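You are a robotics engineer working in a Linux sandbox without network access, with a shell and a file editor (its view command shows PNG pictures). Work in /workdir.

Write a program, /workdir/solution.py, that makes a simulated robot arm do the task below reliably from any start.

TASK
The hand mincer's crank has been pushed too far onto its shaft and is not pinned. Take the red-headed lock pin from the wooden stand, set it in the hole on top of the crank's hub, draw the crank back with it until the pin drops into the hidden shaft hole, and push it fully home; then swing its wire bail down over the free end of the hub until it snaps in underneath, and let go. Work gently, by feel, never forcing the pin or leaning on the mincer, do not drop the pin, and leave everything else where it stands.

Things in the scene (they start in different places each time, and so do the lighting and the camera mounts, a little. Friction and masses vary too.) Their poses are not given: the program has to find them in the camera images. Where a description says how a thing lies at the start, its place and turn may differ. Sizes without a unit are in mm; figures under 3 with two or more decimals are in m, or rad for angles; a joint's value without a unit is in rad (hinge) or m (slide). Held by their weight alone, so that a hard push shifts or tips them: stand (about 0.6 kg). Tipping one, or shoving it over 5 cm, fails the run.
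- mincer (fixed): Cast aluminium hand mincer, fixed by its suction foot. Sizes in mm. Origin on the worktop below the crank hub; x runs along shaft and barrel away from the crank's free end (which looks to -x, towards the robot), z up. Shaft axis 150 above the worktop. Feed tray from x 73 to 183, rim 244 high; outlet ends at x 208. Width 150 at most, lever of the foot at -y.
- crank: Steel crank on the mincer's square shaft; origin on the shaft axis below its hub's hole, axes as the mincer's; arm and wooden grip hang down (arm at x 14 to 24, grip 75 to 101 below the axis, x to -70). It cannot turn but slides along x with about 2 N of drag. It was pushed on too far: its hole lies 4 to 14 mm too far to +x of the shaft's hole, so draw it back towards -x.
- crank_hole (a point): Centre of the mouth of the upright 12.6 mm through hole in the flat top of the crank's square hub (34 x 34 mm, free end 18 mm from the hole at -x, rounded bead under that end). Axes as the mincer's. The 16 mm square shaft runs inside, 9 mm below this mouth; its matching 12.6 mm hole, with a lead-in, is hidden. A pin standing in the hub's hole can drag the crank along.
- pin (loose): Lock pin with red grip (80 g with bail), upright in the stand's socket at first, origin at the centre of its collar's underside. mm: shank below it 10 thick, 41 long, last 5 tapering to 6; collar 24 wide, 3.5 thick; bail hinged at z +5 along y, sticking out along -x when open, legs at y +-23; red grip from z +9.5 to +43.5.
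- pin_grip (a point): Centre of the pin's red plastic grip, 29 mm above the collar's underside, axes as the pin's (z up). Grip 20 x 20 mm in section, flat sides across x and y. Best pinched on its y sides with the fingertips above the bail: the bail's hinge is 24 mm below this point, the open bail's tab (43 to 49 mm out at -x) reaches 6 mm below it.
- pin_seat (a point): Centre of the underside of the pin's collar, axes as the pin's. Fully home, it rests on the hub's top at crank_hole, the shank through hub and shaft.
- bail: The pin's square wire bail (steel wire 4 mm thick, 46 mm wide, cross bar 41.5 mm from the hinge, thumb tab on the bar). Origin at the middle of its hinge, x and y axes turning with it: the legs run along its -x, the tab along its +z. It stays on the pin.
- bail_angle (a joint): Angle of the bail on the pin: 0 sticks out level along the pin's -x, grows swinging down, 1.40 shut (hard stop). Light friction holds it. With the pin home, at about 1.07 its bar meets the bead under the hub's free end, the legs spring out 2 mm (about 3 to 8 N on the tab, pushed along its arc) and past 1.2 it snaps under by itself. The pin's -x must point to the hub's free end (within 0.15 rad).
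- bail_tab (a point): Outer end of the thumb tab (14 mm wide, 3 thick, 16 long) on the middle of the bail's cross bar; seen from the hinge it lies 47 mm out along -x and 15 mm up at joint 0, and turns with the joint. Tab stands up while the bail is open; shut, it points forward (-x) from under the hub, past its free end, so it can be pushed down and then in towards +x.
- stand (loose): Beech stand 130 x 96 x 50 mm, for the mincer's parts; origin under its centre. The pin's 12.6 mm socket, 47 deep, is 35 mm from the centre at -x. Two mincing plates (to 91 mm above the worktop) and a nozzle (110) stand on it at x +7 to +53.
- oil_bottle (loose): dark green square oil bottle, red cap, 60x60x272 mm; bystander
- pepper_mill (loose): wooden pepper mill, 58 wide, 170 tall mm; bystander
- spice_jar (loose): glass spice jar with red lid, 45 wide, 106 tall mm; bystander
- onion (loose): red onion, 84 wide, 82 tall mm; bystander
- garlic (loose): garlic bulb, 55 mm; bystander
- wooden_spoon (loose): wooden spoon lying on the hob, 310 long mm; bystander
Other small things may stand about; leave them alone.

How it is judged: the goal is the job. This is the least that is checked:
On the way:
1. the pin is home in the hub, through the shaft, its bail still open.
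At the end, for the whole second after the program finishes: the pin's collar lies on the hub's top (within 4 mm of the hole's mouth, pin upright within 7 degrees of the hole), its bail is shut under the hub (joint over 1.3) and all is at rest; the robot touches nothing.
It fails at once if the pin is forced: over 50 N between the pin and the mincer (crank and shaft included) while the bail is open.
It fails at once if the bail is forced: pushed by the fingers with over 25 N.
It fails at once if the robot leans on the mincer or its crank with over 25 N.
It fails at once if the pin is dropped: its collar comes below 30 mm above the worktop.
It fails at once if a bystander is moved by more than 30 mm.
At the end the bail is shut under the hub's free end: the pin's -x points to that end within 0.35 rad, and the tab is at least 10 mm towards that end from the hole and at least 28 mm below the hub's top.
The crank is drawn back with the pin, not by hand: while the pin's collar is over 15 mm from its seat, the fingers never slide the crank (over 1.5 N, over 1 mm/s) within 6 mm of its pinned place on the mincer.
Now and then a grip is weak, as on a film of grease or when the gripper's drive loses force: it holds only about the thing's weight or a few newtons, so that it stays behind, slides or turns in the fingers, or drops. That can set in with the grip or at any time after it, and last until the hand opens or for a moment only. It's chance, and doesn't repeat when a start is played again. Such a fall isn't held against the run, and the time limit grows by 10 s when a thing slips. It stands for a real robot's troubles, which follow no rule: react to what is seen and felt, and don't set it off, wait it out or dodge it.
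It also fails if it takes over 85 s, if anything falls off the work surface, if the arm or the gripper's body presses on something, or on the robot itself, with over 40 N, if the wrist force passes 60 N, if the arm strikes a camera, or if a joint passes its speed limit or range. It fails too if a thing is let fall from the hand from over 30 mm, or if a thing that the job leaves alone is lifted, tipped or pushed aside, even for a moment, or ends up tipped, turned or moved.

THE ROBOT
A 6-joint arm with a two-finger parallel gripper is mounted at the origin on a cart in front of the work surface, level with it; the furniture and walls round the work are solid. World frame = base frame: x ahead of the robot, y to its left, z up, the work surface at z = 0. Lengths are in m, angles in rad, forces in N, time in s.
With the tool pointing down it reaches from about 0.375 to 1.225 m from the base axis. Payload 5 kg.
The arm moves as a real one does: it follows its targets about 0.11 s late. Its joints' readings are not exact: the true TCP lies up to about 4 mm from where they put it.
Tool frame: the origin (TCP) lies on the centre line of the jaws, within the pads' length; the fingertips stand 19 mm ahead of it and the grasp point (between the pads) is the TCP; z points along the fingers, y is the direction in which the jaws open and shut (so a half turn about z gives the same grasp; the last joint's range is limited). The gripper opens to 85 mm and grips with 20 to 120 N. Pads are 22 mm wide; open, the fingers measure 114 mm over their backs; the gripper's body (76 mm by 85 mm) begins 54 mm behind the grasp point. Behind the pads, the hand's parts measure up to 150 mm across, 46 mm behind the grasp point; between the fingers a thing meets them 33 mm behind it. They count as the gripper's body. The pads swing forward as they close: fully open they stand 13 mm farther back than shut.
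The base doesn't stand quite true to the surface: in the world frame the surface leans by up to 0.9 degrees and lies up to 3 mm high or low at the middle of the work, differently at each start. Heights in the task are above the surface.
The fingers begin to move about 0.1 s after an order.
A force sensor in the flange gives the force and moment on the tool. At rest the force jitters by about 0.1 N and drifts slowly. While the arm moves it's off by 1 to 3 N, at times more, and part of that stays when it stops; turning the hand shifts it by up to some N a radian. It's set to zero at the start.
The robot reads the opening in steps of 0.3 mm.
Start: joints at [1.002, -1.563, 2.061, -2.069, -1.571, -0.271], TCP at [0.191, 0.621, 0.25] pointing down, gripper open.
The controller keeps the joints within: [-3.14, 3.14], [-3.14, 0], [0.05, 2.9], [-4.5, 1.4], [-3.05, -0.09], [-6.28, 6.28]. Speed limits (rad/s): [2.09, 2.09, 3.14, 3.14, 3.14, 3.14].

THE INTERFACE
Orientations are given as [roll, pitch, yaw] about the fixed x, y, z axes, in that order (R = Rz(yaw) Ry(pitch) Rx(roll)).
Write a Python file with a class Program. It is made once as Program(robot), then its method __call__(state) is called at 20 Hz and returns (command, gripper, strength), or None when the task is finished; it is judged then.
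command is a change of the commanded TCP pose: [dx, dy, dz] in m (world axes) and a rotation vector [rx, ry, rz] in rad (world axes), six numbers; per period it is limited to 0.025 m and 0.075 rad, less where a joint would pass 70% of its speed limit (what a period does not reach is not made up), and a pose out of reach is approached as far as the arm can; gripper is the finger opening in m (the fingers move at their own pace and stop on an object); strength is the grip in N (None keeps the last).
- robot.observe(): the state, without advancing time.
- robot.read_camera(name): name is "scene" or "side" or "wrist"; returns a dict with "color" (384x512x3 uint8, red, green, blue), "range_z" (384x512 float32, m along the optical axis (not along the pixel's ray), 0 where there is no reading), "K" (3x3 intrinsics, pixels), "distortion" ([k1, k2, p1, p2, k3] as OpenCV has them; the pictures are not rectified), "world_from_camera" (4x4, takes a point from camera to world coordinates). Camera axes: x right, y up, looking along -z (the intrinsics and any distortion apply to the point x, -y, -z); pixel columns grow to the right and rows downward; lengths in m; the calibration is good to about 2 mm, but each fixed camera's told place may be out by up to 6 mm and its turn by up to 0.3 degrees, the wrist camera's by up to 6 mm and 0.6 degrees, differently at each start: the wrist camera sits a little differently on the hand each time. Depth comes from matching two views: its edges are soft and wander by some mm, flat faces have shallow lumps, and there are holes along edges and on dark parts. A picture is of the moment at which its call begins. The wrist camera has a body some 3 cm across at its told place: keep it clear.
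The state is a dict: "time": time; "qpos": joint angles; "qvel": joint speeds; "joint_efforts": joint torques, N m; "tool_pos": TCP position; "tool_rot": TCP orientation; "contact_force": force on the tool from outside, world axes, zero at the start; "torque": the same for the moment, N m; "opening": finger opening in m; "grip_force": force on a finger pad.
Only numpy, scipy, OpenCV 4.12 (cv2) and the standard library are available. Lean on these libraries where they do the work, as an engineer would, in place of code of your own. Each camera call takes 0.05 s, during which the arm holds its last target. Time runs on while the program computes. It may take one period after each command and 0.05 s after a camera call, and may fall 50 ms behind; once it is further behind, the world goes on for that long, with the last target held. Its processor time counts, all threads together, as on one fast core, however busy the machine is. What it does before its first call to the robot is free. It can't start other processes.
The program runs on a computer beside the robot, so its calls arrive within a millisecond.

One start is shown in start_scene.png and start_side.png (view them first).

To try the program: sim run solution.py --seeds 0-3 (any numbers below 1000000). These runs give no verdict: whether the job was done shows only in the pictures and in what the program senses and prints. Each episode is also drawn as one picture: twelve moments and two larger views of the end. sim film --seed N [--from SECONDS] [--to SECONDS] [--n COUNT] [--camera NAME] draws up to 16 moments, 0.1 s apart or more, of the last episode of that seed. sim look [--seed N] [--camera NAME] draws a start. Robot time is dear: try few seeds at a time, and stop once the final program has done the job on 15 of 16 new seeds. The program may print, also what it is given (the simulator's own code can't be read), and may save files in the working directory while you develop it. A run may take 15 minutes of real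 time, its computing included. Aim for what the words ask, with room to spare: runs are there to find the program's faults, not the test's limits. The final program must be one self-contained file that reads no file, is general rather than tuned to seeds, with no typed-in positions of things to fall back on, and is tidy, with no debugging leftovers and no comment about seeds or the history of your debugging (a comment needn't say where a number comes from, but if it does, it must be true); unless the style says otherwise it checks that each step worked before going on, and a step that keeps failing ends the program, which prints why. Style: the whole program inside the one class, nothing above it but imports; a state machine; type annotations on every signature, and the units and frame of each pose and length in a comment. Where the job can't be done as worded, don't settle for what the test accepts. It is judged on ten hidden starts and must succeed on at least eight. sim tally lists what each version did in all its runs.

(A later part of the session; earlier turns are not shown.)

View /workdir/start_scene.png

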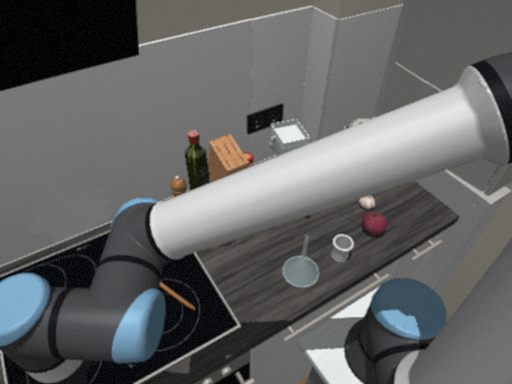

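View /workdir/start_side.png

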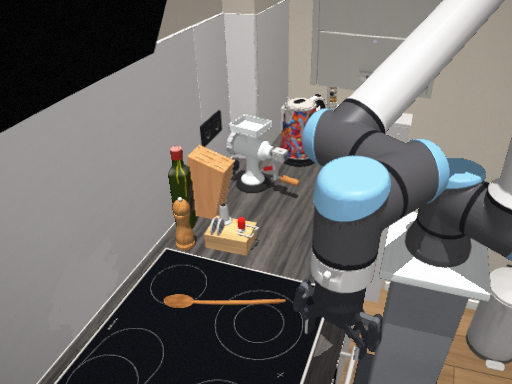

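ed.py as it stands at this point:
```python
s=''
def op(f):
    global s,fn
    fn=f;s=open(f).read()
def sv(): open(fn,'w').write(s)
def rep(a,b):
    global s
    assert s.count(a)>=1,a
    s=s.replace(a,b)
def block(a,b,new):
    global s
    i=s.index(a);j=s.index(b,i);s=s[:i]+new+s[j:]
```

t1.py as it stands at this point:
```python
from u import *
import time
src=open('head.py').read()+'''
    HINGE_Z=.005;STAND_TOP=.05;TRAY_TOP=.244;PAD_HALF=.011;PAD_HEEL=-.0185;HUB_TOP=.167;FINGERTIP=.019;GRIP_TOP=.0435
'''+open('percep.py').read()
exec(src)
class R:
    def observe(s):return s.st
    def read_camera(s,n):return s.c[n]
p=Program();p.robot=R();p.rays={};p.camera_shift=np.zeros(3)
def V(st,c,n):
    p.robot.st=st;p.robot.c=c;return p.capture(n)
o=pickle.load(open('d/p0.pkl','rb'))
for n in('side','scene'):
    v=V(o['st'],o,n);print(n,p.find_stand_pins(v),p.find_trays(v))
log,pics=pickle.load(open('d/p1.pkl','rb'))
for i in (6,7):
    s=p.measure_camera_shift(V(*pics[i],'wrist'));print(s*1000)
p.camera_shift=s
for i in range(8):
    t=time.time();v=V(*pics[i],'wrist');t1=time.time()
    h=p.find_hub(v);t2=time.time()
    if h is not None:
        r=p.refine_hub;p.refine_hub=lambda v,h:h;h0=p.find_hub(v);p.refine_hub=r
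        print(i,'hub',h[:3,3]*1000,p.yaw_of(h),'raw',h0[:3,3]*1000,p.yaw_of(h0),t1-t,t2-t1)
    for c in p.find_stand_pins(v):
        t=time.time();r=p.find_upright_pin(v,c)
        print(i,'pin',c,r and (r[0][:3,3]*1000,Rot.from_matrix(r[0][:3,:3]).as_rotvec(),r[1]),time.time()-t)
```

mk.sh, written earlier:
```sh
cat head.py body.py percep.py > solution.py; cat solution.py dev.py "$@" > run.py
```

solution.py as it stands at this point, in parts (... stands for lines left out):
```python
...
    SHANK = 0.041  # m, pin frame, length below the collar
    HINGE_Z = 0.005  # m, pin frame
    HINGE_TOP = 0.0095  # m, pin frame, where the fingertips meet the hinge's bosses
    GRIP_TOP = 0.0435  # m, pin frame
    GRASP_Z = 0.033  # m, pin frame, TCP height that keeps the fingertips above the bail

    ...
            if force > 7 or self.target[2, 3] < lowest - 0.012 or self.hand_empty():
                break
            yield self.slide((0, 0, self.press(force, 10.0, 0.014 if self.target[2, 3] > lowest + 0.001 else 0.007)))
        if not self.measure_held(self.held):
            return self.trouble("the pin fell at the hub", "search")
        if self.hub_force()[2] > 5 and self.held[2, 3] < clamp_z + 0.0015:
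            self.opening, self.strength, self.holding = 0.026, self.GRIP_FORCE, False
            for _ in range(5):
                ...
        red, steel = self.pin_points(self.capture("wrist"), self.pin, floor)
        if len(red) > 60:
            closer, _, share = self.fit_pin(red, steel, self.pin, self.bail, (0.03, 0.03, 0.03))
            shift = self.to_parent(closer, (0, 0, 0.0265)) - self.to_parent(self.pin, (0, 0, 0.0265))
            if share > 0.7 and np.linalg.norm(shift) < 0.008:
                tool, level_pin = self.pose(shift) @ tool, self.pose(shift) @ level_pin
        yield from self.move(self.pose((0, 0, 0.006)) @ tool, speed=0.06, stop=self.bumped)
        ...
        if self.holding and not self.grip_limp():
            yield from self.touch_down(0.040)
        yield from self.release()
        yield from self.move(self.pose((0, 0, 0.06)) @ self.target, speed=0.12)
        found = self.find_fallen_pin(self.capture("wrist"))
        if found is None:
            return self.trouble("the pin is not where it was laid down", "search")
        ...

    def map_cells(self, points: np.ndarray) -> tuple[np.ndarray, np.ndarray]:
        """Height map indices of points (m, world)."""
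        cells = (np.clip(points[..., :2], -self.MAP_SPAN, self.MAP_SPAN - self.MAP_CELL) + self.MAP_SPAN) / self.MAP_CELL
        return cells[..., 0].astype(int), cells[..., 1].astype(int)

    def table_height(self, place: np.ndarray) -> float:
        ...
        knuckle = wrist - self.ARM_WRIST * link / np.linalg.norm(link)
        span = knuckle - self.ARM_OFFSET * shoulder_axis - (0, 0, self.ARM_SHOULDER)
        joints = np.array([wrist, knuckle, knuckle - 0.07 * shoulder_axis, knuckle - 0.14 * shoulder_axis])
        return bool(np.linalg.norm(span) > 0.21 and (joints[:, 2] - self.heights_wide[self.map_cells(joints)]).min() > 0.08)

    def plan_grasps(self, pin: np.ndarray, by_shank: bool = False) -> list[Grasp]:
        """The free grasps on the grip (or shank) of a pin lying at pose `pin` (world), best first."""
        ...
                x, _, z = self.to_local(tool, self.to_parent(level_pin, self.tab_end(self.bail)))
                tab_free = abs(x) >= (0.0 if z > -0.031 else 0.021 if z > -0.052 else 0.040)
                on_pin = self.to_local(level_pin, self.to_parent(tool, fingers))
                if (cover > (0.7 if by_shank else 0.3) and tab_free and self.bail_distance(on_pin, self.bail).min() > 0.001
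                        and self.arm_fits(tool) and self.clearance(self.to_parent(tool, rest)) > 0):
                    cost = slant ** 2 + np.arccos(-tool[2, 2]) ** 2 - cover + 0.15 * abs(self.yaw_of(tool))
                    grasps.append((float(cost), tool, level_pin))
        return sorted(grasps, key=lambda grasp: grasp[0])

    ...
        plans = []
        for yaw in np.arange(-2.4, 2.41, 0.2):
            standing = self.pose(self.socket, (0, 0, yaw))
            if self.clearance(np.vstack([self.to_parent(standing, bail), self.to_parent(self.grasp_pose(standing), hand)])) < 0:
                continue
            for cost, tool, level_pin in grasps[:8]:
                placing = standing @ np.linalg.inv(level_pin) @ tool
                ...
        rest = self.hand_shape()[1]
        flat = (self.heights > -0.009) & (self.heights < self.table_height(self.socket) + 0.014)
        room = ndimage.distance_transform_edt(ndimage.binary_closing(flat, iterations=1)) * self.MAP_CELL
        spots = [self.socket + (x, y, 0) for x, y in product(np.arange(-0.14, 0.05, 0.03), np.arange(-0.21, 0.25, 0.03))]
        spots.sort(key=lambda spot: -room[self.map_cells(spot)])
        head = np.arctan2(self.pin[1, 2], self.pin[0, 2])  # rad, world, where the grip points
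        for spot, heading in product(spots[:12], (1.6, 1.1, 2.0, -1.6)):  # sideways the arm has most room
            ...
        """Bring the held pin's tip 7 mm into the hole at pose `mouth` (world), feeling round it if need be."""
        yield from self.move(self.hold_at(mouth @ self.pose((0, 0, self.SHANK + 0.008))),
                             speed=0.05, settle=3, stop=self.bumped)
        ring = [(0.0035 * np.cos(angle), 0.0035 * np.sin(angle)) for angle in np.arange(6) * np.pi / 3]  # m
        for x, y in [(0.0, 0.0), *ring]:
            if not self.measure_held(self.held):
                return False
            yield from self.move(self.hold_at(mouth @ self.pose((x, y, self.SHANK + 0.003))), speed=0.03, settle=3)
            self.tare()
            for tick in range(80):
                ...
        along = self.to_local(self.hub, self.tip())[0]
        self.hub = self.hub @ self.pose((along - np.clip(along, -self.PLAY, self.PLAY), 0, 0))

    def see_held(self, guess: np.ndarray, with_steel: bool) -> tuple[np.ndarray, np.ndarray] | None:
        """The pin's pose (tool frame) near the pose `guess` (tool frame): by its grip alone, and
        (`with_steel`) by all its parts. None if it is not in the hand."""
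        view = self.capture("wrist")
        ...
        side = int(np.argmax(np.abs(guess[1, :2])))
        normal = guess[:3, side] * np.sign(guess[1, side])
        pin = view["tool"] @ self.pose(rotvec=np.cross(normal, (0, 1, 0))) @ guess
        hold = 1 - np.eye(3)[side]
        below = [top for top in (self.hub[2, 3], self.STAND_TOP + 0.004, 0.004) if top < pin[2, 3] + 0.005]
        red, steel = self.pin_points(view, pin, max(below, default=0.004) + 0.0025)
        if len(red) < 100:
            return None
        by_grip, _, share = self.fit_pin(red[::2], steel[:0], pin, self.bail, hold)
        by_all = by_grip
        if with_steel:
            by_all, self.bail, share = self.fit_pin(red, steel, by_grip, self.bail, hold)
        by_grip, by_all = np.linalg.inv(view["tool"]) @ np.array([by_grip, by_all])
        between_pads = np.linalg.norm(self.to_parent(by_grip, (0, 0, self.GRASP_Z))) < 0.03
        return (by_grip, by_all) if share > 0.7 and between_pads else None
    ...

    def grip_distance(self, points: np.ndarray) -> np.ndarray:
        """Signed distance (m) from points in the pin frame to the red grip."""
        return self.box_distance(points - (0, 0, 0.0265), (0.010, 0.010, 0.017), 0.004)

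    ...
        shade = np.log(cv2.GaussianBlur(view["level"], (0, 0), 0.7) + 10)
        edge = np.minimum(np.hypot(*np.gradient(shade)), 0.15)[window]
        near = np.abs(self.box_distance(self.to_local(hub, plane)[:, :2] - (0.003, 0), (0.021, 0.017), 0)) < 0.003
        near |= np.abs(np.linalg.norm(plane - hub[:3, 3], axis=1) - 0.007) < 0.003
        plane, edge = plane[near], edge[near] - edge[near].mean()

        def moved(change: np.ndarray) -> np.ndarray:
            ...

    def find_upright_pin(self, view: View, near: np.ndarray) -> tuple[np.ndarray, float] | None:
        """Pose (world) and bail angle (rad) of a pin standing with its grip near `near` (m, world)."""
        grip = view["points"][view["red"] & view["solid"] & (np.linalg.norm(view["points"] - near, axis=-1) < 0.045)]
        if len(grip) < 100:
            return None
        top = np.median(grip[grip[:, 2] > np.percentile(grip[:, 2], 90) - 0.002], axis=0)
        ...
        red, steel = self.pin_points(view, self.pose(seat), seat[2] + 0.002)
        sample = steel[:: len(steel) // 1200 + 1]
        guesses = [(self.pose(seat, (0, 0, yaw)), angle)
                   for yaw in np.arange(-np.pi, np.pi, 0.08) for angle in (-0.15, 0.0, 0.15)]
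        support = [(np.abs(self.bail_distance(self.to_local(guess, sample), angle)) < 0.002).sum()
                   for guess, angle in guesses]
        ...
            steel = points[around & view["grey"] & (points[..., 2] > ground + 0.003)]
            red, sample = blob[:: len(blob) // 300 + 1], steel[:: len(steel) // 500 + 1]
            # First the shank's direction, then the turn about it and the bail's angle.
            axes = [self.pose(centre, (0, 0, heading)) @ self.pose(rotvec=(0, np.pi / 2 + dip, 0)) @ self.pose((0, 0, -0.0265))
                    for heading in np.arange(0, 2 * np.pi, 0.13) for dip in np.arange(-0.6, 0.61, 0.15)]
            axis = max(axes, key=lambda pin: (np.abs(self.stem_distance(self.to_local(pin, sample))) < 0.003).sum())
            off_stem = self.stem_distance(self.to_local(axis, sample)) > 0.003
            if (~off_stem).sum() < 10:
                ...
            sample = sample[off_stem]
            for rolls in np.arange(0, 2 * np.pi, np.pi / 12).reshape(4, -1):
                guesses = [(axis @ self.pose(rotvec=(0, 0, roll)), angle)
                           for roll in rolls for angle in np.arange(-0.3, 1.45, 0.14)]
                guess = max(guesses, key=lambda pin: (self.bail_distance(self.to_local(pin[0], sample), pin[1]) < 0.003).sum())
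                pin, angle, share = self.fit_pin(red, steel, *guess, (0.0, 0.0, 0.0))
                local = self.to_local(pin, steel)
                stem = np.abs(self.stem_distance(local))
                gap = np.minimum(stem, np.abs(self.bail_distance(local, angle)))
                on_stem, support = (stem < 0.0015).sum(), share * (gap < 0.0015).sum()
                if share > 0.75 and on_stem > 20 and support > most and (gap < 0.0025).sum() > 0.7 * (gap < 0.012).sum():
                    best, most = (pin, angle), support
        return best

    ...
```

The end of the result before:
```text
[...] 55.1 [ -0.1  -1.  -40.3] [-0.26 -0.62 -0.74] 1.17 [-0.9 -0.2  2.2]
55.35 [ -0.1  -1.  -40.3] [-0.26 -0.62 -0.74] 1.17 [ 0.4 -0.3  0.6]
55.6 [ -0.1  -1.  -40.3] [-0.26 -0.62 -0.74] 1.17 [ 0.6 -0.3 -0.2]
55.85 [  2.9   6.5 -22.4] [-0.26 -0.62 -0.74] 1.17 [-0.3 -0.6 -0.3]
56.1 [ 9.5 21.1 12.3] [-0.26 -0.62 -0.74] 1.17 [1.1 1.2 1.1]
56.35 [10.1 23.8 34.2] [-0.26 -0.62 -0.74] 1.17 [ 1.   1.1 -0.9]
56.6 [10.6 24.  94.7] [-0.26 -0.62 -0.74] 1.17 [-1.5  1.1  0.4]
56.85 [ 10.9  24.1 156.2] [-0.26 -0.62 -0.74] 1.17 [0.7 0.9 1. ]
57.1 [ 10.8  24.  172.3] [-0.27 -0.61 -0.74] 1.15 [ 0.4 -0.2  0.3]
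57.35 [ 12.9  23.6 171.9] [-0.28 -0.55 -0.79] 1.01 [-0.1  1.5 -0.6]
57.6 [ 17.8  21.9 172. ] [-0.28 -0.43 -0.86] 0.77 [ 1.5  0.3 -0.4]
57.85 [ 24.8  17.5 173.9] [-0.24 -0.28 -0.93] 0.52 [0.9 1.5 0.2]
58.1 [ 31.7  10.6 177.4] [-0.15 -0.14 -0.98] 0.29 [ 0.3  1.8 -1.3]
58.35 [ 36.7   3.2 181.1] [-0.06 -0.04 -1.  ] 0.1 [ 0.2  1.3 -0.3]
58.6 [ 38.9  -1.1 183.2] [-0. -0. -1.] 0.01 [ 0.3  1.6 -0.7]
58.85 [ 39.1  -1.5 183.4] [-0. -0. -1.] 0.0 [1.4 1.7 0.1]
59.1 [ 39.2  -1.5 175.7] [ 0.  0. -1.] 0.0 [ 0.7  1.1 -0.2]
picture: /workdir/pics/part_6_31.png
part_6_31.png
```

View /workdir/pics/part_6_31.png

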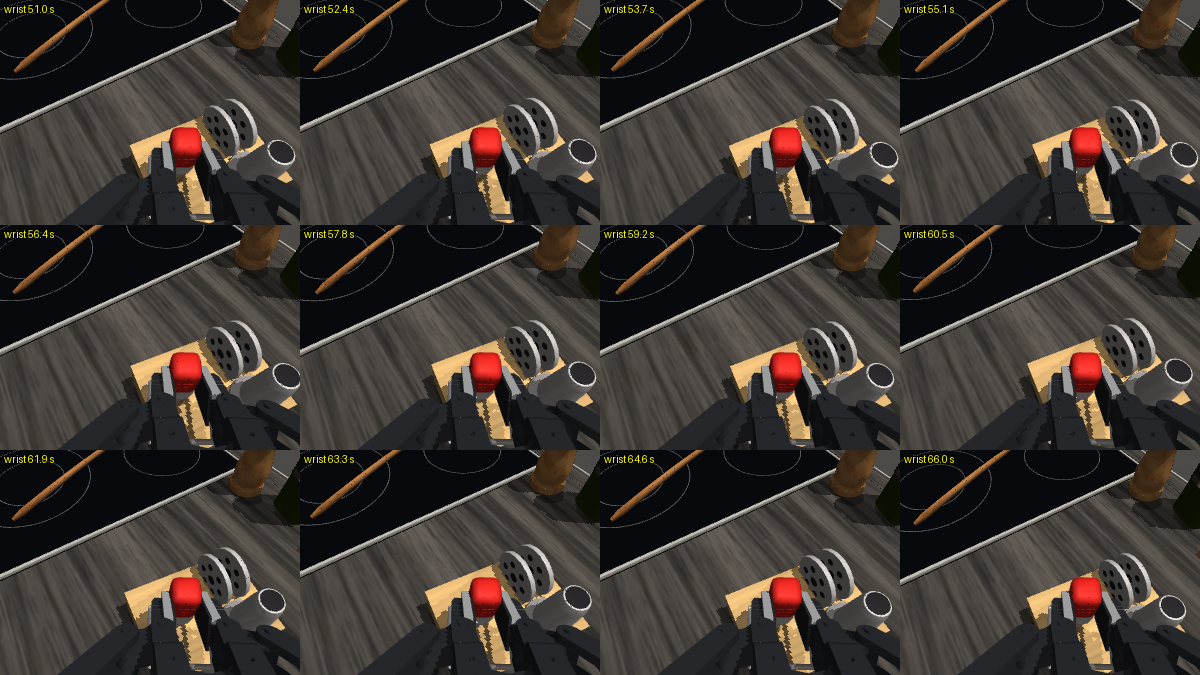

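```bash
cd /workdir; python3 - <<'E'
import ed
from ed import op,rep,block,sv
op('body.py')
rep('''        hold = 1 - np.eye(3)[side]
''','''        sight = self.to_parent(pin, (0, 0, self.GRASP_Z)) - view["eye"]
        end_on = abs(sight @ pin[:3, 2]) > 0.92 * np.linalg.norm(sight)  # then that turn cannot be seen
        hold = np.ones(3) if end_on else 1 - np.eye(3)[side]
''')
rep('''        if with_steel:
            by_all, self.bail, share = self.fit_pin(red, steel, by_grip, self.bail, hold)
''','''        local = self.to_local(by_grip, steel)
        on_stem = self.stem_distance(local) < 0.005
        if with_shank and (on_stem & (local[:, 2] < -0.01)).sum() > 30:
            by_all, _, share = self.fit_pin(red, steel[on_stem], by_grip, self.bail, hold)
''')
rep("with_steel","with_shank")
rep("(`with_shank`) by all its parts.","(`with_shank`, if it shows) by grip and shank.")
rep('''        ring = [(0.0035''','''        if not self.measure_held(self.held):
            return False
        ring = [(0.0035''')
rep('''            if not self.measure_held(self.held):
                return False
            yield from self.move(self.hold_at(mouth @ self.pose((x, y''','''            yield from self.move(self.hold_at(mouth @ self.pose((x, y''')
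rep('''                    grasps.append((float(cost)''','''                    cost += 0.7 * (tool[:3, 0] @ pin[:3, 2] > 0)  # the camera would not see the shank
                    grasps.append((float(cost)''')
rep('''        yield from self.move(self.pose((0, 0, 0.06)) @ self.target, speed=0.12)
''','''        yield from self.move(self.pose((0, 0, 0.04) - 0.08 * self.target[:3, 2]) @ self.target, speed=0.15)
''')
rep('''        cells = (np.clip(points[..., :2], -self.MAP_SPAN, self.MAP_SPAN - self.MAP_CELL) + self.MAP_SPAN) / self.MAP_CELL
''','''        cells = np.clip(points[..., :2] + self.MAP_SPAN, 0, 2 * self.MAP_SPAN - self.MAP_CELL) / self.MAP_CELL
''')
rep('''        return bool(np.linalg.norm(span) > 0.21 and (joints[:, 2] - self.heights_wide[self.map_cells(joints)]).min() > 0.08)
''','''        headroom = joints[:, 2] - self.heights_wide[self.map_cells(joints)]
        return bool(np.linalg.norm(span) > 0.21 and headroom.min() > 0.08)
''')
rep('''                if (cover > (0.7 if by_shank else 0.3) and tab_free and self.bail_distance(on_pin, self.bail).min() > 0.001
''','''                bail_free = tab_free and self.bail_distance(on_pin, self.bail).min() > 0.001
                if (cover > (0.7 if by_shank else 0.3) and bail_free
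''')
rep('''            if self.clearance(np.vstack([self.to_parent(standing, bail), self.to_parent(self.grasp_pose(standing), hand)])) < 0:
''','''            regrasp = self.to_parent(self.grasp_pose(standing), hand)
            if self.clearance(np.vstack([self.to_parent(standing, bail), regrasp])) < 0:
''')
rep('''        spots = [self.socket + (x, y, 0) for x, y in product(np.arange(-0.14, 0.05, 0.03), np.arange(-0.21, 0.25, 0.03))]
''','''        offsets = product(np.arange(-0.14, 0.05, 0.03), np.arange(-0.21, 0.25, 0.03), [0])  # m, world
        spots = [self.socket + offset for offset in offsets]
''')
sv()
op('percep.py')
rep("for angle in (-0.15, 0.0, 0.15)]","for angle in (-0.3, -0.15, 0.0, 0.15)]")
rep('''        grip = view["points"][view["red"] & view["solid"] & (np.linalg.norm(view["points"] - near, axis=-1) < 0.045)]
''','''        grip = view["points"][view["red"] & view["solid"]]
        grip = grip[np.linalg.norm(grip - near, axis=1) < 0.045]
''')
rep('''            axes = [self.pose(centre, (0, 0, heading)) @ self.pose(rotvec=(0, np.pi / 2 + dip, 0)) @ self.pose((0, 0, -0.0265))
''','''            axes = [self.pose(centre, (0, 0, heading)) @ self.pose(rotvec=(0, np.pi / 2 + dip, 0))
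                    @ self.pose((0, 0, -self.GRIP_MIDDLE))
''')
rep('''                guess = max(guesses, key=lambda pin: (self.bail_distance(self.to_local(pin[0], sample), pin[1]) < 0.003).sum())
''','''                counts = [(self.bail_distance(self.to_local(pin, sample), angle) < 0.003).sum() for pin, angle in guesses]
                guess = guesses[int(np.argmax(counts))]
'''.replace(".sum() for pin",".sum()\n                          for pin"))
rep('''                if share > 0.75 and on_stem > 20 and support > most and (gap < 0.0025).sum() > 0.7 * (gap < 0.012).sum():
''','''                stands_clear = (gap < 0.0025).sum() > 0.7 * (gap < 0.012).sum()
                if share > 0.75 and on_stem > 20 and stands_clear and support > most:
''')
rep("(0, 0, 0.0265)","(0, 0, self.GRIP_MIDDLE)")
rep('''        near |= np.abs(np.linalg.norm(plane - hub[:3, 3], axis=1) - 0.007) < 0.003
''','')
rep("np.arange(-0.3, 1.45, 0.14)","np.arange(-0.44, 1.45, 0.14)")
sv()
op('body.py')
rep('''            shift = self.to_parent(closer, (0, 0, 0.0265)) - self.to_parent(self.pin, (0, 0, 0.0265))
''','''            shift = (closer - self.pin)[:3] @ (0, 0, self.GRIP_MIDDLE, 1)  # m, world, of the grip
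''')
rep('''    GRIP_TOP =''','''    GRIP_MIDDLE = 0.0265  # m, pin frame
    GRIP_TOP =''')
sv()
E
sh mk.sh exp3.py; awk 'length>120{print FILENAME": "FNR": "length}' solution.py; OMP_NUM_THREADS=1 python3 t1.py 2>&1 | tail -1 >/dev/null; sim run run.py --seeds 25,31-33 | grep -v -e '-> locate_hub' -e 'locate_pin -> grasp' -e drawn
```

```bash
cd /workdir; sed -n '485,$p' solution.py | awk 'NR<=460'
```

```text
solution.py: 1130: 132
seed 25: ran (67.93 s, 1.12 s of it while the program computed)
  peaks (forces smoothed over 0.04 s; joint_speed as a share of its limit): {'wrist_N': 7.88, 'joint_speed': 0.59}
  printed:
      [4.0] locate_hub -> locate_pin hub [ 0.476  -0.1716  0.1694] -0.066 cam [ 2.1  4.1 -0.6]
      [8.1] grasp -> lift pin [0.5353 0.1753 0.0499] 0.018 -0.03 held [ 0.1 -0.5 33.4] -0.001 78
      [8.7] lift -> carry 
      TEST DROP at [0.534 0.167 0.211]
      [9.9] grip force 0.0 in carry
    10.1 s: the pin fell on the way; next: search
      [10.1] carry -> search  held [ 0.1 -0.5 33.4] -0.001 0
      [13.4] search -> pick_up pin [0.382 0.087 0.014] zaxis [ 0.3   0.95 -0.05] xaxis [-0.01 -0.05 -1.  ] 0.23
       touch False from [0.392 0.115] 0.0325 to 0.0265
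      [20.3] grip force 78.8 in pick_up
      [20.8] pick_up -> put_back tool [0.392 0.115 0.042] [-0.23 -0.74 -0.63] held [11.4 -0.5 33.2] [-0.68 -0.   -0.73] setyaw 1.2 0.23
      [36.4] put_back -> locate_pin tool [0.535 0.175 0.279] [ 0. -0. -1.] held [11.6 -0.5 33.1] [-0.68 -0.   -0.73] setyaw 1.2 0.23
      [40.6] grasp -> lift pin [0.5347 0.176  0.05  ] 1.171 0.04 held [-0.1  0.3 33.6] -0.009 78
      [41.2] lift -> carry 
      [43.9] carry -> insert  held [-0.3  0.  33.3] -0.008 78
      [47.4] insert -> draw  tip [-0.   0.  -9.2] Fmax 2.7
      [51.7] draw -> push_home  tip [ -7.3  -0.  -18.1] Fmax 4.8
      [54.1] push_home -> let_go  tip [ -7.7  -0.3 -41.2] Fmax 8.8
      [55.5] let_go -> shut_bail pin in hub [-0.1 -1.6  0. ] 0.009 -0.06
      [61.6] shut_bail -> press_bail  Fmax 2.8
      [65.2] press_bail -> check_bail stop edge [-20.3   0.  -44.2] F 5.0
      [66.5] check_bail -> done pin in hub [ 0.9 -0.8 -0.3] 0.009 -0.06
    Done: the pin is home and its bail is shut.
      saved /workdir/d/r_1720897.pkl [0.267 0.026] q3max 2.65
seed 31: ran (20.85 s, 1.65 s of it while the program computed)
  peaks (forces smoothed over 0.04 s; joint_speed as a share of its limit): {'wrist_N': 6.29, 'joint_speed': 0.55}
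  printed:
      [4.2] locate_hub -> locate_pin hub [ 0.5202 -0.1906  0.166 ] -0.022 cam [-3.2 -3.8  0.1]
      [8.2] grasp -> lift pin [0.4572 0.0945 0.0491] -0.43 0.04 held [ 0.9 -0.9 33.3] -0.025 78
      [8.8] grip force 24.2 in lift
      [8.8] grip force 66.7 in lift
    11.1 s: the grip was weak when the pin was lifted; next: grasp
      [11.1] lift -> grasp 
      [13.1] grasp -> lift pin [0.4564 0.0934 0.0491] -0.45 0.06 held [ 1.  -0.7 33.4] -0.035 78
      [13.7] lift -> carry 
      TEST DROP at [0.471 0.03  0.259]
      [15.2] grip force 0.0 in carry
    15.4 s: the pin fell on the way; next: search
      [15.4] carry -> search  held [ 1.  -0.7 33.4] -0.035 0
      [18.4] search -> pick_up pin [0.455 0.007 0.039] zaxis [-0.   -0.63 -0.78] xaxis [ 0.01 -0.78  0.63] 0.19
    18.4 s: the fallen pin lies where the hand cannot get at it; next: failed
      [18.4] pick_up -> failed tool [0.405 0.007 0.29 ] [ 0. -0. -1.] held [ 1.  -0.7 33.4] [-0.04 -0.   -1.  ] setyaw 0.0 0.19
    Giving up: the fallen pin lies where the hand cannot get at it.
      saved /workdir/d/r_1911321.pkl [0.076 0.017] q3max 2.53
seed 32: ran (68.28 s, 1.58 s of it while the program computed)
  peaks (forces smoothed over 0.04 s; joint_speed as a share of its limit): {'wrist_N': 27.65, 'joint_speed': 0.61}
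  printed:
      [4.1] locate_hub -> locate_pin hub [ 0.4487 -0.1854  0.1679] -0.097 cam [-0.9  1.3  1.7]
      [8.0] grasp -> lift pin [0.5107 0.0968 0.0508] 0.31 0.04 held [ 0.4 -0.  33.4] -0.019 78
      [8.6] lift -> carry 
      TEST DROP at [0.51  0.094 0.184]
      [9.5] grip force 0.0 in carry
    9.7 s: the pin fell on the way; next: search
      [9.7] carry -> search  held [ 0.4 -0.  33.4] -0.019 0
      [13.1] search -> pick_up pin [0.389 0.033 0.013] zaxis [ 0.82  0.58 -0.04] xaxis [-0.03 -0.04 -1.  ] 0.2
       touch False from [0.418 0.048] 0.03 to 0.024
      [18.0] grip force 78.3 in pick_up
      [18.5] pick_up -> shift tool [0.418 0.048 0.039] [-0.04 -0.03 -1.  ] held [-32.8  -1.   13.6] [ 1.   -0.    0.01] setyaw 1.8 0.2
      [25.1] shift -> lay_down 
       touch True from [0.365 0.245] 0.0559 to 0.0284
      [29.5] lay_down -> pick_up pin [0.365 0.274 0.018] zaxis [-0.05 -0.98 -0.19] xaxis [ 0.01  0.19 -0.98] 0.18
       touch False from [0.365 0.243] 0.0345 to 0.0285
      [39.1] pick_up -> shift tool [0.365 0.243 0.044] [ 0.01  0.31 -0.95] held [28.6  0.2 21. ] [-0.99 -0.   -0.14] setyaw 1.52 0.18
      [43.4] shift -> lay_down 
       touch True from [0.401 0.246] 0.0588 to 0.0278
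      [48.2] lay_down -> pick_up pin [0.402 0.278 0.019] zaxis [-0.02 -0.98 -0.19] xaxis [-0.01  0.19 -0.98] 0.16
       touch False from [0.402 0.245] 0.0341 to 0.0281
      [53.6] grip force 5.1 in pick_up
      [54.0] pick_up -> put_back tool [0.402 0.245 0.043] [ 0.01  0.63 -0.78] held [21.  -0.5 21.8] [-0.87  0.   -0.5 ] setyaw -1.6 0.16
    59.3 s: the pin fell on the way to the stand; next: search
      [59.3] put_back -> search tool [0.511 0.105 0.151] [-0.03 -0.87 -0.5 ] held [21.  -0.5 21.8] [-0.87  0.   -0.5 ] setyaw -1.6 0.16
    66.9 s: the fallen pin is nowhere to be seen; next: failed
      [66.9] search -> failed pin [0.402 0.278 0.019] zaxis [-0.02 -0.98 -0.19] xaxis [-0.01  0.19 -0.98] 0.16
    Giving up: the fallen pin is nowhere to be seen.
      saved /workdir/d/r_1858091.pkl [0.184 0.006] q3max 2.71
seed 33: ran (15.2 s, 0.8 s of it while the program computed)
  peaks (forces smoothed over 0.04 s; joint_speed as a share of its limit): {'wrist_N': 5.82, 'joint_speed': 0.62}
  printed:
      [4.2] locate_hub -> locate_pin hub [ 0.4486 -0.1914  0.1677] -0.135 cam [-5.5  0.4 -1.7]
      [8.2] grasp -> lift pin [0.4719 0.0774 0.0491] -0.132 -0.17 held [-0.2 -0.2 33.3] -0.015 78
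      [8.8] lift -> carry 
      TEST DROP at [0.469 0.035 0.254]
      [10.2] grip force 0.0 in carry
    10.4 s: the pin fell on the way; next: search
      [10.4] carry -> search  held [-0.2 -0.2 33.3] -0.015 0
      [13.7] search -> pick_up pin [ 0.365 -0.174  0.013] zaxis [-0.19  0.98 -0.07] xaxis [ 0.04 -0.07 -1.  ] 0.12
    13.7 s: the fallen pin lies where the hand cannot get at it; next: failed
      [13.7] pick_up -> failed tool [ 0.36  -0.174  0.29 ] [-0. -0. -1.] held [-0.2 -0.2 33.3] [-0.01 -0.   -1.  ] setyaw 0.0 0.12
    Giving up: the fallen pin lies where the hand cannot get at it.
      saved /workdir/d/r_1918661.pkl [0.203 0.013] q3max 2.51
4 run
```

```text

    def state_put_back(self) -> Motion:
        """Stand the picked-up pin in its socket, where it can be let go of and gripped afresh."""
        yield from self.travel(self.hold_at(self.set_down @ self.pose((0, 0, self.SHANK + 0.030))))
        if self.hand_empty() or not self.measure_held(self.held):
            return self.trouble("the pin fell on the way to the stand", "search")
        if not (yield from self.enter_hole(self.set_down)):
            if self.hand_empty():
                return self.trouble("the pin fell at the stand", "search")
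            return self.trouble("the pin does not enter the stand's socket", "put_back")
        yield from self.set_in_socket(self.socket[2])
        yield from self.move(self.pose((0, 0, 0.03) - 0.04 * self.target[:3, 2]) @ self.target, speed=0.12, settle=0)
        self.pin_guesses = [self.socket + (0, 0, 0.03)]
        yield from self.travel(self.downward((*self.socket[:2], self.TRAY_TOP + 0.035), 0.0))
        return "locate_pin"

    # ------------------------------------------------- planning for a fallen pin

    def surface_points(self, view: View) -> np.ndarray:
        """Points (m, world) of a wrist picture that lie below the fingers, without stray pixels."""
        return view["points"][ndimage.binary_opening(view["solid"] & (view["points"][..., 2] < self.TRAY_TOP + 0.01),
                                                     np.ones((2, 2)))]

    def without_pin(self, points: np.ndarray) -> np.ndarray:
        """Those of the points (m, world) that are not on the pin."""
        local = self.to_local(self.pin, points)
        on_pin = np.linalg.norm(local, axis=1) < 0.065
        on_pin[on_pin] = np.min([self.grip_distance(local[on_pin]), self.stem_distance(local[on_pin]),
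                                 self.bail_distance(local[on_pin], self.bail)], axis=0) < 0.007
        return points[~on_pin]

    def map_heights(self, close: np.ndarray) -> None:
        """Build the height map, without the pin, from earlier views and the points `close` (m, world)."""
        far = np.min([np.linalg.norm((self.room - place)[:, :2], axis=1)
                      for place in (self.socket, self.pin[:3, 3])], axis=0) > 0.11
        points = np.vstack([self.without_pin(close), self.round_stand, self.room[far]])
        size = round(2 * self.MAP_SPAN / self.MAP_CELL)
        heights = np.full((size, size), -0.01)
        np.maximum.at(heights, self.map_cells(points), points[:, 2])
        self.heights = ndimage.maximum_filter(heights, 3)
        self.heights_wide = cv2.dilate(heights, cv2.getStructuringElement(cv2.MORPH_ELLIPSE, (45, 45)))

    def map_cells(self, points: np.ndarray) -> tuple[np.ndarray, np.ndarray]:
        """Height map indices of points (m, world)."""
        cells = np.clip(points[..., :2] + self.MAP_SPAN, 0, 2 * self.MAP_SPAN - self.MAP_CELL) / self.MAP_CELL
        return cells[..., 0].astype(int), cells[..., 1].astype(int)

    def table_height(self, place: np.ndarray) -> float:
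        """Height (m, world) of the worktop round `place` (m, world)."""
        row, col = self.map_cells(place)
        patch = self.heights[row - 20:row + 21, col - 20:col + 21]
        return float(np.percentile(patch[patch > -0.009], 25))

    def hand_shape(self) -> tuple[np.ndarray, np.ndarray]:
        """Points (m, tool frame) that fill the opened fingers, and the rest of the hand."""
        def block(x: Any, y: Any, z: Any) -> np.ndarray:
            axes = [np.linspace(low, high, int((high - low) / 0.011) + 2) for low, high in (x, y, z)]
            return np.stack(np.meshgrid(*axes), -1).reshape(-1, 3)

        inner = self.OPEN / 2
        finger = np.vstack([block((-0.011, 0.011), (inner, inner + 0.008), (-0.019, self.FINGERTIP)),
                            block((-0.007, 0.007), (inner + 0.008, inner + 0.014), (-0.019, 0.015))])
        links = np.vstack([block((-0.014, 0.014), (inner, inner + 0.024), (-0.036, -0.022)),
                           block((-0.020, 0.020), (0, 0.045), (-0.06, -0.040)),
                           block((-0.014, 0.014), (0.045, 0.067), (-0.09, -0.048))])
        body = block((-0.040, 0.040), (-0.044, 0.044), (-0.22, -0.054))
        camera = block(*[(-0.027, 0.027)] * 3) + self.camera_place
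        return np.vstack([finger, finger * (1, -1, 1)]), np.vstack([links, links * (1, -1, 1), body, camera])

    def clearance(self, points: np.ndarray) -> float:
        """Least height (m) of points (m, world) over the height map."""
        return float((points[:, 2] - self.heights[self.map_cells(points)]).min())

    def arm_fits(self, tool: np.ndarray) -> bool:
        """Can the arm take tool pose `tool` (world) with its elbow in range and its wrist clear?"""
        wrist = tool[:3, 3] - self.ARM_TOOL * tool[:3, 2]
        radius = np.hypot(wrist[0], wrist[1])
        if radius < self.ARM_OFFSET + 0.08 or tool[2, 2] > -0.4:
            return False
        heading = np.arctan2(wrist[1], wrist[0]) - np.arcsin(self.ARM_OFFSET / radius)
        shoulder_axis = np.array([-np.sin(heading), np.cos(heading), 0])
        link = np.cross(tool[:3, 2], shoulder_axis)
        knuckle = wrist - self.ARM_WRIST * link / np.linalg.norm(link)
        span = knuckle - self.ARM_OFFSET * shoulder_axis - (0, 0, self.ARM_SHOULDER)
        joints = np.array([wrist, knuckle, knuckle - 0.07 * shoulder_axis, knuckle - 0.14 * shoulder_axis])
        headroom = joints[:, 2] - self.heights_wide[self.map_cells(joints)]
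        return bool(np.linalg.norm(span) > 0.21 and headroom.min() > 0.08)

    def plan_grasps(self, pin: np.ndarray, by_shank: bool = False) -> list[Grasp]:
        """The free grasps on the grip (or shank) of a pin lying at pose `pin` (world), best first."""
        fingers, rest = self.hand_shape()
        # m, pin frame: the TCP's place on the axis, and the half width and ends of what the pads may cover
        along, half, ends = (-0.026, 0.002, (-0.036, -0.016)) if by_shank else (self.GRASP_Z, 0.008, (0.0115, 0.0415))
        face = np.array(list(product(np.linspace(-half, half, 5), [0], np.linspace(*ends, 9))))
        grasps = []
        for quarter in np.arange(4) * np.pi / 2:  # which of the grip's sides the jaws take
            sides = pin @ self.pose(rotvec=(0, 0, quarter))
            if abs(sides[2, 1]) > abs(sides[2, 0]):
                continue
            sides = sides @ self.pose(rotvec=(0, 0, np.arctan(sides[2, 1] / sides[2, 0])))
            level_pin = pin if by_shank else sides @ self.pose(rotvec=(0, 0, -quarter))
            for slant in np.arange(1.45 if by_shank else 0.25, 2.2, 0.12):  # rad between the fingers and the pin's axis
                tool = (sides @ self.pose((0, 0, along), (0, np.sign(sides[2, 0]) * slant, 0))
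                        @ self.pose(rotvec=(np.pi, 0, 0)))
                tool[2, 3] += max(0.001 - self.clearance(self.to_parent(tool, fingers)), 0.0)
                pads = self.to_local(tool, self.to_parent(sides, face))
                cover = ((np.abs(pads[:, 0]) < self.PAD_HALF) & (np.abs(pads[:, 2]) < self.FINGERTIP)).mean()
                x, _, z = self.to_local(tool, self.to_parent(level_pin, self.tab_end(self.bail)))
                tab_free = abs(x) >= (0.0 if z > -0.031 else 0.021 if z > -0.052 else 0.040)
                on_pin = self.to_local(level_pin, self.to_parent(tool, fingers))
                bail_free = tab_free and self.bail_distance(on_pin, self.bail).min() > 0.001
                if (cover > (0.7 if by_shank else 0.3) and bail_free
                        and self.arm_fits(tool) and self.clearance(self.to_parent(tool, rest)) > 0):
                    cost = slant ** 2 + np.arccos(-tool[2, 2]) ** 2 - cover + 0.15 * abs(self.yaw_of(tool))
                    cost += 0.7 * (tool[:3, 0] @ pin[:3, 2] > 0)  # the camera would not see the shank
                    grasps.append((float(cost), tool, level_pin))
        return sorted(grasps, key=lambda grasp: grasp[0])

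    def plan_standing(self, grasps: list[Grasp]) -> Plan | None:
        """The best way to take one of `grasps` and stand the pin in its socket."""
        hand = np.vstack(self.hand_shape())
        bail = np.array(list(product((-0.015, -0.03, -0.04, -0.05), np.linspace(-0.025, 0.025, 7), [0.007])))
        plans = []
        for yaw in np.arange(-2.4, 2.41, 0.2):
            standing = self.pose(self.socket, (0, 0, yaw))
            regrasp = self.to_parent(self.grasp_pose(standing), hand)
            if self.clearance(np.vstack([self.to_parent(standing, bail), regrasp])) < 0:
                continue
            for cost, tool, level_pin in grasps[:8]:
                placing = standing @ np.linalg.inv(level_pin) @ tool
                if self.arm_fits(placing) and self.clearance(self.to_parent(placing, hand)) > 0.002:
                    turns = abs(yaw) + abs(self.yaw_of(placing)) + abs(self.yaw_of(placing) - self.yaw_of(tool))
                    plans.append((cost + 0.15 * turns, (tool, level_pin, standing)))
        return min(plans, key=lambda plan: plan[0])[1] if plans else None

    def plan_shift(self, grasps: list[Grasp]) -> Plan | None:
        """A way to take one of `grasps` and lay the pin on free worktop from where it can be stood up."""
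        if not grasps:
            return None
        _, tool, level_pin = max(grasps, key=lambda grasp: -grasp[1][2, 2] - 0.1 * abs(self.yaw_of(grasp[1])))
        rest = self.hand_shape()[1]
        flat = (self.heights > -0.009) & (self.heights < self.table_height(self.socket) + 0.014)
        room = ndimage.distance_transform_edt(ndimage.binary_closing(flat, iterations=1)) * self.MAP_CELL
        offsets = product(np.arange(-0.14, 0.05, 0.03), np.arange(-0.21, 0.25, 0.03), [0])  # m, world
        spots = [self.socket + offset for offset in offsets]
        spots.sort(key=lambda spot: -room[self.map_cells(spot)])
        head = np.arctan2(self.pin[1, 2], self.pin[0, 2])  # rad, world, where the grip points
        for spot, heading in product(spots[:12], (1.6, 1.1, 2.0, -1.6)):  # sideways the arm has most room
            if room[self.map_cells(spot)] < 0.06:
                break
            spot[2] = self.table_height(spot) + self.pin[2, 3] - self.table_height(self.pin[:3, 3])
            carry = self.pose(spot, (0, 0, heading - head)) @ self.pose(-self.pin[:3, 3])
            if self.arm_fits(carry @ tool) and self.clearance(self.to_parent(carry @ tool, rest)) > 0:
                again = self.plan_grasps(carry @ level_pin)
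                if self.plan_standing(again) is not None and self.plan_standing(again[1:]) is not None:
                    return tool, level_pin, carry @ self.pin
        return None

    # -------------------------------------------------------------------- motion

    def wait(self, periods: int) -> Motion:
        """Hold the commanded pose."""
        for _ in range(periods):
            yield self.target

    def move(self, goal: np.ndarray, speed: float = 0.3, turn_rate: float = 0.7, settle: int = 5,
             shortest: float = 0.3, via: tuple[np.ndarray, ...] = (), pivot: Any = (0, 0, 0),
             stop: Callable[[], bool] | None = None, retries: int = 2) -> Motion:
        """Move the TCP smoothly to pose `goal` (world); False if `stop` ended the move early.

        `speed` (m/s) and `turn_rate` (rad/s) are means, `shortest` (s) is the least duration and
        `settle` the periods to rest afterwards. The point `pivot` (m, tool frame) runs on a straight
        line, or on a Bezier curve whose control points the poses `via` (world) give.
        """
        start = self.target
        corners = np.array([self.to_parent(frame, pivot) for frame in (start, *via, goal)])
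        curve = BPoly(corners[:, None, :], [0, 1])
        length = np.linalg.norm(np.diff(curve(np.linspace(0, 1, 20)), axis=0), axis=1).sum()
        turn = Rotation.from_matrix(goal[:3, :3] @ start[:3, :3].T).as_rotvec()
        duration = max(length / speed, np.linalg.norm(turn) / turn_rate, np.sqrt(length / 0.25), shortest)
        self.bump_zero = self.state["contact_force"].copy()
        for phase in np.linspace(0, 1, int(np.ceil(duration / self.PERIOD)) + 1)[1:]:
            if stop is not None and stop():
                return False
            share = phase * phase * (3 - 2 * phase)
            step = self.pose(curve(share), turn * share)
            step[:3, :3] = step[:3, :3] @ start[:3, :3]
            yield step @ self.pose(-np.asarray(pivot))
        yield from self.wait(settle)
        if settle >= 5 and retries and np.abs(self.tool_pose(self.state) - goal).max() > 0.004:
            # The controller has cut some steps short, and does not make them up by itself.
            yield from self.wait(5)
            self.target = self.tool_pose(self.state)
            return (yield from self.move(goal, speed / 2, turn_rate / 2, stop=stop, retries=retries - 1))
        return True

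    def rise(self, height: float) -> Motion:
        """Move the TCP straight up to `height` (m, world)."""
        yield from self.move(self.pose((0, 0, max(height - self.target[2, 3], 0.0))) @ self.target, speed=0.12)

    def travel(self, goal: np.ndarray) -> Motion:
        """Go up, across over everything and straight down to tool pose `goal` (world)."""
        height = self.TRAVEL_Z + (0.02 if self.holding else -0.03)  # m, world, of the TCP
        start, end = (self.pose((0, 0, max(height - frame[2, 3], 0.0))) @ frame for frame in (self.target, goal))
        yield from self.move(start, speed=0.2, settle=0, shortest=0.05)
        yaws = self.yaw_of(start), self.yaw_of(end)
        if abs(yaws[1] - yaws[0]) > 1.5:  # by way of the mean heading, so the last joint never winds up
            middle = self.downward((start[:3, 3] + end[:3, 3]) / 2, float(np.mean(yaws)))
            yield from self.move(middle, turn_rate=0.85, settle=0)
        yield from self.move(end, turn_rate=0.85)
        if goal[2, 3] < height:
            yield from self.move(goal, speed=0.16, stop=self.bumped)

    def enter_hole(self, mouth: np.ndarray) -> Motion:
        """Bring the held pin's tip 7 mm into the hole at pose `mouth` (world), feeling round it if need be."""
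        yield from self.move(self.hold_at(mouth @ self.pose((0, 0, self.SHANK + 0.008))),
                             speed=0.05, settle=3, stop=self.bumped)
        if not self.measure_held(self.held):
            return False
        ring = [(0.0035 * np.cos(angle), 0.0035 * np.sin(angle)) for angle in np.arange(6) * np.pi / 3]  # m
        for x, y in [(0.0, 0.0), *ring]:
            yield from self.move(self.hold_at(mouth @ self.pose((x, y, self.SHANK + 0.003))), speed=0.03, settle=3)
            self.tare()
            for tick in range(80):
                force, inside = self.hub_force(), mouth[2, 3] - self.tip()[2] > 0.007
                if (inside or tick % 8 == 7) and self.slipped():
                    inside = False
                if inside or self.hand_empty():
                    return inside
                if force[2] > 4:
                    break
                yield self.slide((*self.give_way(force), -0.007))
            lift = 0.003 + max(mouth[2, 3] - self.tip()[2], 0.0)
            yield from self.move(self.pose((0, 0, lift)) @ self.target, speed=0.03, settle=2)
        yield from self.move(self.pose((0, 0, 0.01)) @ self.target, speed=0.03)
        return False

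    def set_in_socket(self, height: float) -> Motion:
        """Lower the pin by feel until its collar is at `height` (m, world) or it bears, and let go."""
        self.tare()
        for _ in range(80):
            force, gap = self.hub_force(), self.tip()[2] + self.SHANK - height
            if gap < 0.0015 or force[2] > 5:
                break
            yield self.slide((*self.give_way(force), self.press(force[2], 7.0, 0.018 if gap > 0.006 else 0.007)))
        yield from self.release()

    def touch_down(self, most: float) -> Motion:
        """Go down slowly by `most` (m); True if something was touched before that."""
        self.tare()
        for _ in range(round(most / (0.010 * self.PERIOD))):
            if np.linalg.norm(self.hub_force()) > 3:
                return True
            yield self.slide((0, 0, -0.010))
        return False

    def slide(self, velocity: Any) -> np.ndarray:
        """The commanded pose (world) after one period at `velocity` (m/s, hub frame)."""
        return self.pose(self.hub[:3, :3] @ np.asarray(velocity) * self.PERIOD) @ self.target

    def stand_pin(self) -> Motion:
        """Turn the pin about its tip in the hub until it is upright at `twist`; False if it is gone."""
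        yield from self.move(self.pose((0, 0, 0.0005)) @ self.target, settle=1, shortest=0.1)
        for _ in range(2):
            if not self.measure_held(self.held):
                return False
            self.follow_hub()
            x, y, z = self.to_local(self.hub, self.tip())
            upright = self.hub @ self.pose((x, np.clip(y, -self.PLAY, self.PLAY), z + self.SHANK), (0, 0, self.twist))
            tip = self.held @ self.pose((0, 0, -self.SHANK))
            yield from self.move(self.hold_at(upright), speed=0.03, settle=3, shortest=0.1, pivot=tip[:3, 3])
        yield from self.move(self.pose((0, 0, 0.0005)) @ self.target, shortest=0.1)
        self.tare()
        return True

    def pinch(self, pin: np.ndarray, by_shank: bool = False) -> Motion:
        """Shut the fingers on the grip (or shank) of the pin at pose `pin` (world); True if they hold it."""
        self.opening = 0.0
        for tick in range(20):
            yield self.target
            if tick > 3 and self.state["grip_force"] > 5:
                break
        yield from self.wait(3)
        fits = abs(self.state["opening"] - (0.010 if by_shank else 0.020)) < 0.004
        self.holding = fits and (by_shank or self.measure_held(np.linalg.inv(self.target) @ pin))
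        return self.holding

    def release(self) -> Motion:
        """Open the fingers clear of the grip, easing off first so that the pads do not flick the pin."""
        if self.holding and not self.hand_empty():
            self.holding = False
            for opening in self.state["opening"] + np.arange(0, 0.0025, 0.0004):
                self.opening = float(opening)
                yield self.target
        self.opening, self.strength, self.holding = self.OPEN, self.GRIP_FORCE, False
        yield from self.wait(6)

    def downward(self, position: Any, yaw: float) -> np.ndarray:
        """Tool pose (world) pointing down at `position` (m, world), its x at heading `yaw` (rad)."""
        return self.pose(position, (0, 0, yaw)) @ self.pose(rotvec=(np.pi, 0, 0))

    def grasp_pose(self, pin: np.ndarray) -> np.ndarray:
        """Tool pose (world) that pinches the y sides of the grip of a pin at pose `pin` (world)."""
        return pin @ self.pose((0, 0, self.GRASP_Z), (np.pi, 0, 0))

    def hold_at(self, pin: np.ndarray) -> np.ndarray:
        """Tool pose (world) that puts the held pin at pose `pin` (world)."""
        return pin @ np.linalg.inv(self.held)

    def tab_end(self, angle: float, relief: float = 0.0) -> np.ndarray:
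        """The tab's outer end (m, pin frame) at bail `angle` (rad), `relief` (m) further from the hinge."""
        return self.to_parent(self.pose((0, 0, self.HINGE_Z), (0, -angle, 0)),
                              np.array([-0.047, 0, 0.015]) * (1 + relief / 0.0493))

    def tab_pose(self, pin: np.ndarray, angle: float, relief: float) -> np.ndarray:
        """Tool pose (world) with the fingertips on the tab's end at bail `angle` (rad).

        `pin` is the pin's pose (world); `relief` (m) widens the arc.
        """
        tab = self.tab_end(angle, relief)
        contact = self.pose((-0.005, 0, -self.FINGERTIP - 0.001))  # m, tool frame: near the tips' inner edge
        return pin @ self.pose(tab, (0, -self.BAIL_TILT, 0)) @ self.pose(rotvec=(np.pi, 0, 0)) @ contact

    # ---------------------------------------------------------------------- feel

    def tare(self) -> None:
        """Take the present force reading as no contact."""
        self.force_zero = self.state["contact_force"].copy()

    def hub_force(self) -> np.ndarray:
        """Contact force on the tool (N, hub frame)."""
        return (self.state["contact_force"] - self.force_zero) @ self.hub[:3, :3]

    def bumped(self, limit: float = 10.0) -> bool:
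        """Has the force changed by more than `limit` (N) since the present move began?"""
        return bool(np.linalg.norm(self.state["contact_force"] - self.bump_zero) > limit)

    @staticmethod
    def give_way(force: np.ndarray) -> np.ndarray:
        """Velocity (m/s, hub x and y) that yields to a sideways `force` (N, hub frame)."""
        return np.clip(0.0008 * (force[:2] - np.clip(force[:2], -1.0, 1.0)), -0.004, 0.004)

    @staticmethod
    def press(force: float, wanted: float, fastest: float) -> float:
        """Velocity (m/s, up) that brings the upward `force` to `wanted` (N), `fastest` (m/s) when free."""
        lack = (wanted - force) / wanted
        return -float(np.clip(0.0004 * (wanted - force) + fastest * max(lack, 0.0) ** 3, -0.005, fastest))

    def hand_empty(self) -> bool:
        """Have the fingers closed further than any part of the pin would let them?"""
        return bool(self.state["opening"] < 0.006)

    def grip_weak(self) -> bool:
        """Do the pads press with much less than the force ordered?"""
        return bool(self.state["grip_force"] < 0.5 * self.GRIP_FORCE)

    def grip_limp(self) -> bool:
        """Do the pads hardly press at all?"""
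        return bool(self.state["grip_force"] < self.LIMP_FORCE)

    def tip(self) -> np.ndarray:
        """The held pin's tip (m, world)."""
        return self.to_parent(self.tool_pose(self.state) @ self.held, (0, 0, -self.SHANK))

    def tip_depth(self) -> float:
        """How far (m) the held pin's tip is below the hub's top."""
        return float(self.hub[2, 3] - self.tip()[2])

    def lean(self) -> float:
        """Angle (rad) of the held pin from upright."""
        return float(np.arccos(min((self.target @ self.held)[2, 2], 1.0)))

    def follow_hub(self) -> None:
        """Move the hub's pose along its x as far as the pin in its hole has dragged it."""
        along = self.to_local(self.hub, self.tip())[0]
        self.hub = self.hub @ self.pose((along - np.clip(along, -self.PLAY, self.PLAY), 0, 0))

    def see_held(self, guess: np.ndarray, with_shank: bool) -> tuple[np.ndarray, np.ndarray] | None:
        """The pin's pose (tool frame) near the pose `guess` (tool frame): by its grip alone, and
        (`with_shank`, if it shows) by grip and shank. None if it is not in the hand."""
        view = self.capture("wrist")
        # Between the pads one pair of the grip's sides is square to the jaws, and the pin can only turn about them.
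        side = int(np.argmax(np.abs(guess[1, :2])))
        normal = guess[:3, side] * np.sign(guess[1, side])
        pin = view["tool"] @ self.pose(rotvec=np.cross(normal, (0, 1, 0))) @ guess
        sight = self.to_parent(pin, (0, 0, self.GRASP_Z)) - view["eye"]
        end_on = abs(sight @ pin[:3, 2]) > 0.92 * np.linalg.norm(sight)  # then that turn cannot be seen
        hold = np.ones(3) if end_on else 1 - np.eye(3)[side]
        below = [top for top in (self.hub[2, 3], self.STAND_TOP + 0.004, 0.004) if top < pin[2, 3] + 0.005]
        red, steel = self.pin_points(view, pin, max(below, default=0.004) + 0.0025)
        if len(red) < 100:
            return None
        by_grip, _, share = self.fit_pin(red[::2], steel[:0], pin, self.bail, hold)
        by_all = by_grip
        local = self.to_local(by_grip, steel)
        on_stem = self.stem_distance(local) < 0.005
        if with_shank and (on_stem & (local[:, 2] < -0.01)).sum() > 30:
            by_all, _, share = self.fit_pin(red, steel[on_stem], by_grip, self.bail, hold)
        by_grip, by_all = np.linalg.inv(view["tool"]) @ np.array([by_grip, by_all])
        between_pads = np.linalg.norm(self.to_parent(by_grip, (0, 0, self.GRASP_Z))) < 0.03
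        return (by_grip, by_all) if share > 0.7 and between_pads else None

    def measure_held(self, guess: np.ndarray) -> bool:
        """Measure the pin's pose in the hand, from the pose `guess` (tool frame); False if it is not there."""
        seen = self.see_held(guess, True)
        if seen is not None:
            self.held_by_grip, self.held = seen
        return seen is not None

    def slipped(self) -> bool:
        """Has the pin slid or turned in the fingers? If so, its new pose there is taken over."""
        seen = self.see_held(self.held_by_grip, False)
        if seen is None:
            return True
        change = seen[0] @ np.linalg.inv(self.held_by_grip)  # tool frame
        moved = bool(np.hypot(change[0, 3], change[2, 3]) > 0.0012 or abs(change[0, 2]) > 0.05)
        if moved:
            self.held_by_grip, self.held, self.strength = seen[0], change @ self.held, self.FIRM_FORCE
        return moved

    # ------------------------------------------------------------------ geometry

    @staticmethod
    def pose(position: Any = (0, 0, 0), rotvec: Any = (0, 0, 0)) -> np.ndarray:
        """4x4 pose from a position (m) and a rotation vector (rad), both in the parent frame."""
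        matrix = np.eye(4)
        matrix[:3, :3] = Rotation.from_rotvec(rotvec).as_matrix()
        matrix[:3, 3] = position
        return matrix

    @staticmethod
    def to_local(frame: np.ndarray, points: np.ndarray) -> np.ndarray:
        """Points (m) given in the parent of `frame`, expressed in `frame`."""
        return (points - frame[:3, 3]) @ frame[:3, :3]

    @staticmethod
    def to_parent(frame: np.ndarray, points: Any) -> np.ndarray:
        """Points (m) given in `frame`, expressed in its parent."""
        return np.asarray(points) @ frame[:3, :3].T + frame[:3, 3]

    @staticmethod
    def yaw_of(frame: np.ndarray) -> float:
        """Heading (rad) of the frame's x axis about its parent's z."""
        return float(np.arctan2(frame[1, 0], frame[0, 0]))

    @staticmethod
    def box_distance(points: np.ndarray, half: Any, radius: float) -> np.ndarray:
        """Signed distance (m) to a centred box with half sizes `half` and edge `radius` (m)."""
        q = np.abs(points) - np.asarray(half) + radius
        return np.linalg.norm(np.maximum(q, 0), axis=-1) + np.minimum(q.max(axis=-1), 0) - radius

    def grip_distance(self, points: np.ndarray) -> np.ndarray:
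        """Signed distance (m) from points in the pin frame to the red grip."""
        return self.box_distance(points - (0, 0, self.GRIP_MIDDLE), (0.010, 0.010, 0.017), 0.004)

    def stem_distance(self, points: np.ndarray) -> np.ndarray:
        """Signed distance (m) from points in the pin frame to shank, collar and hinge."""
        x, y, z = points.T
        radial = np.hypot(x, y)
        taper = 0.4 * np.clip(-0.036 - z, 0, 0.005)
```

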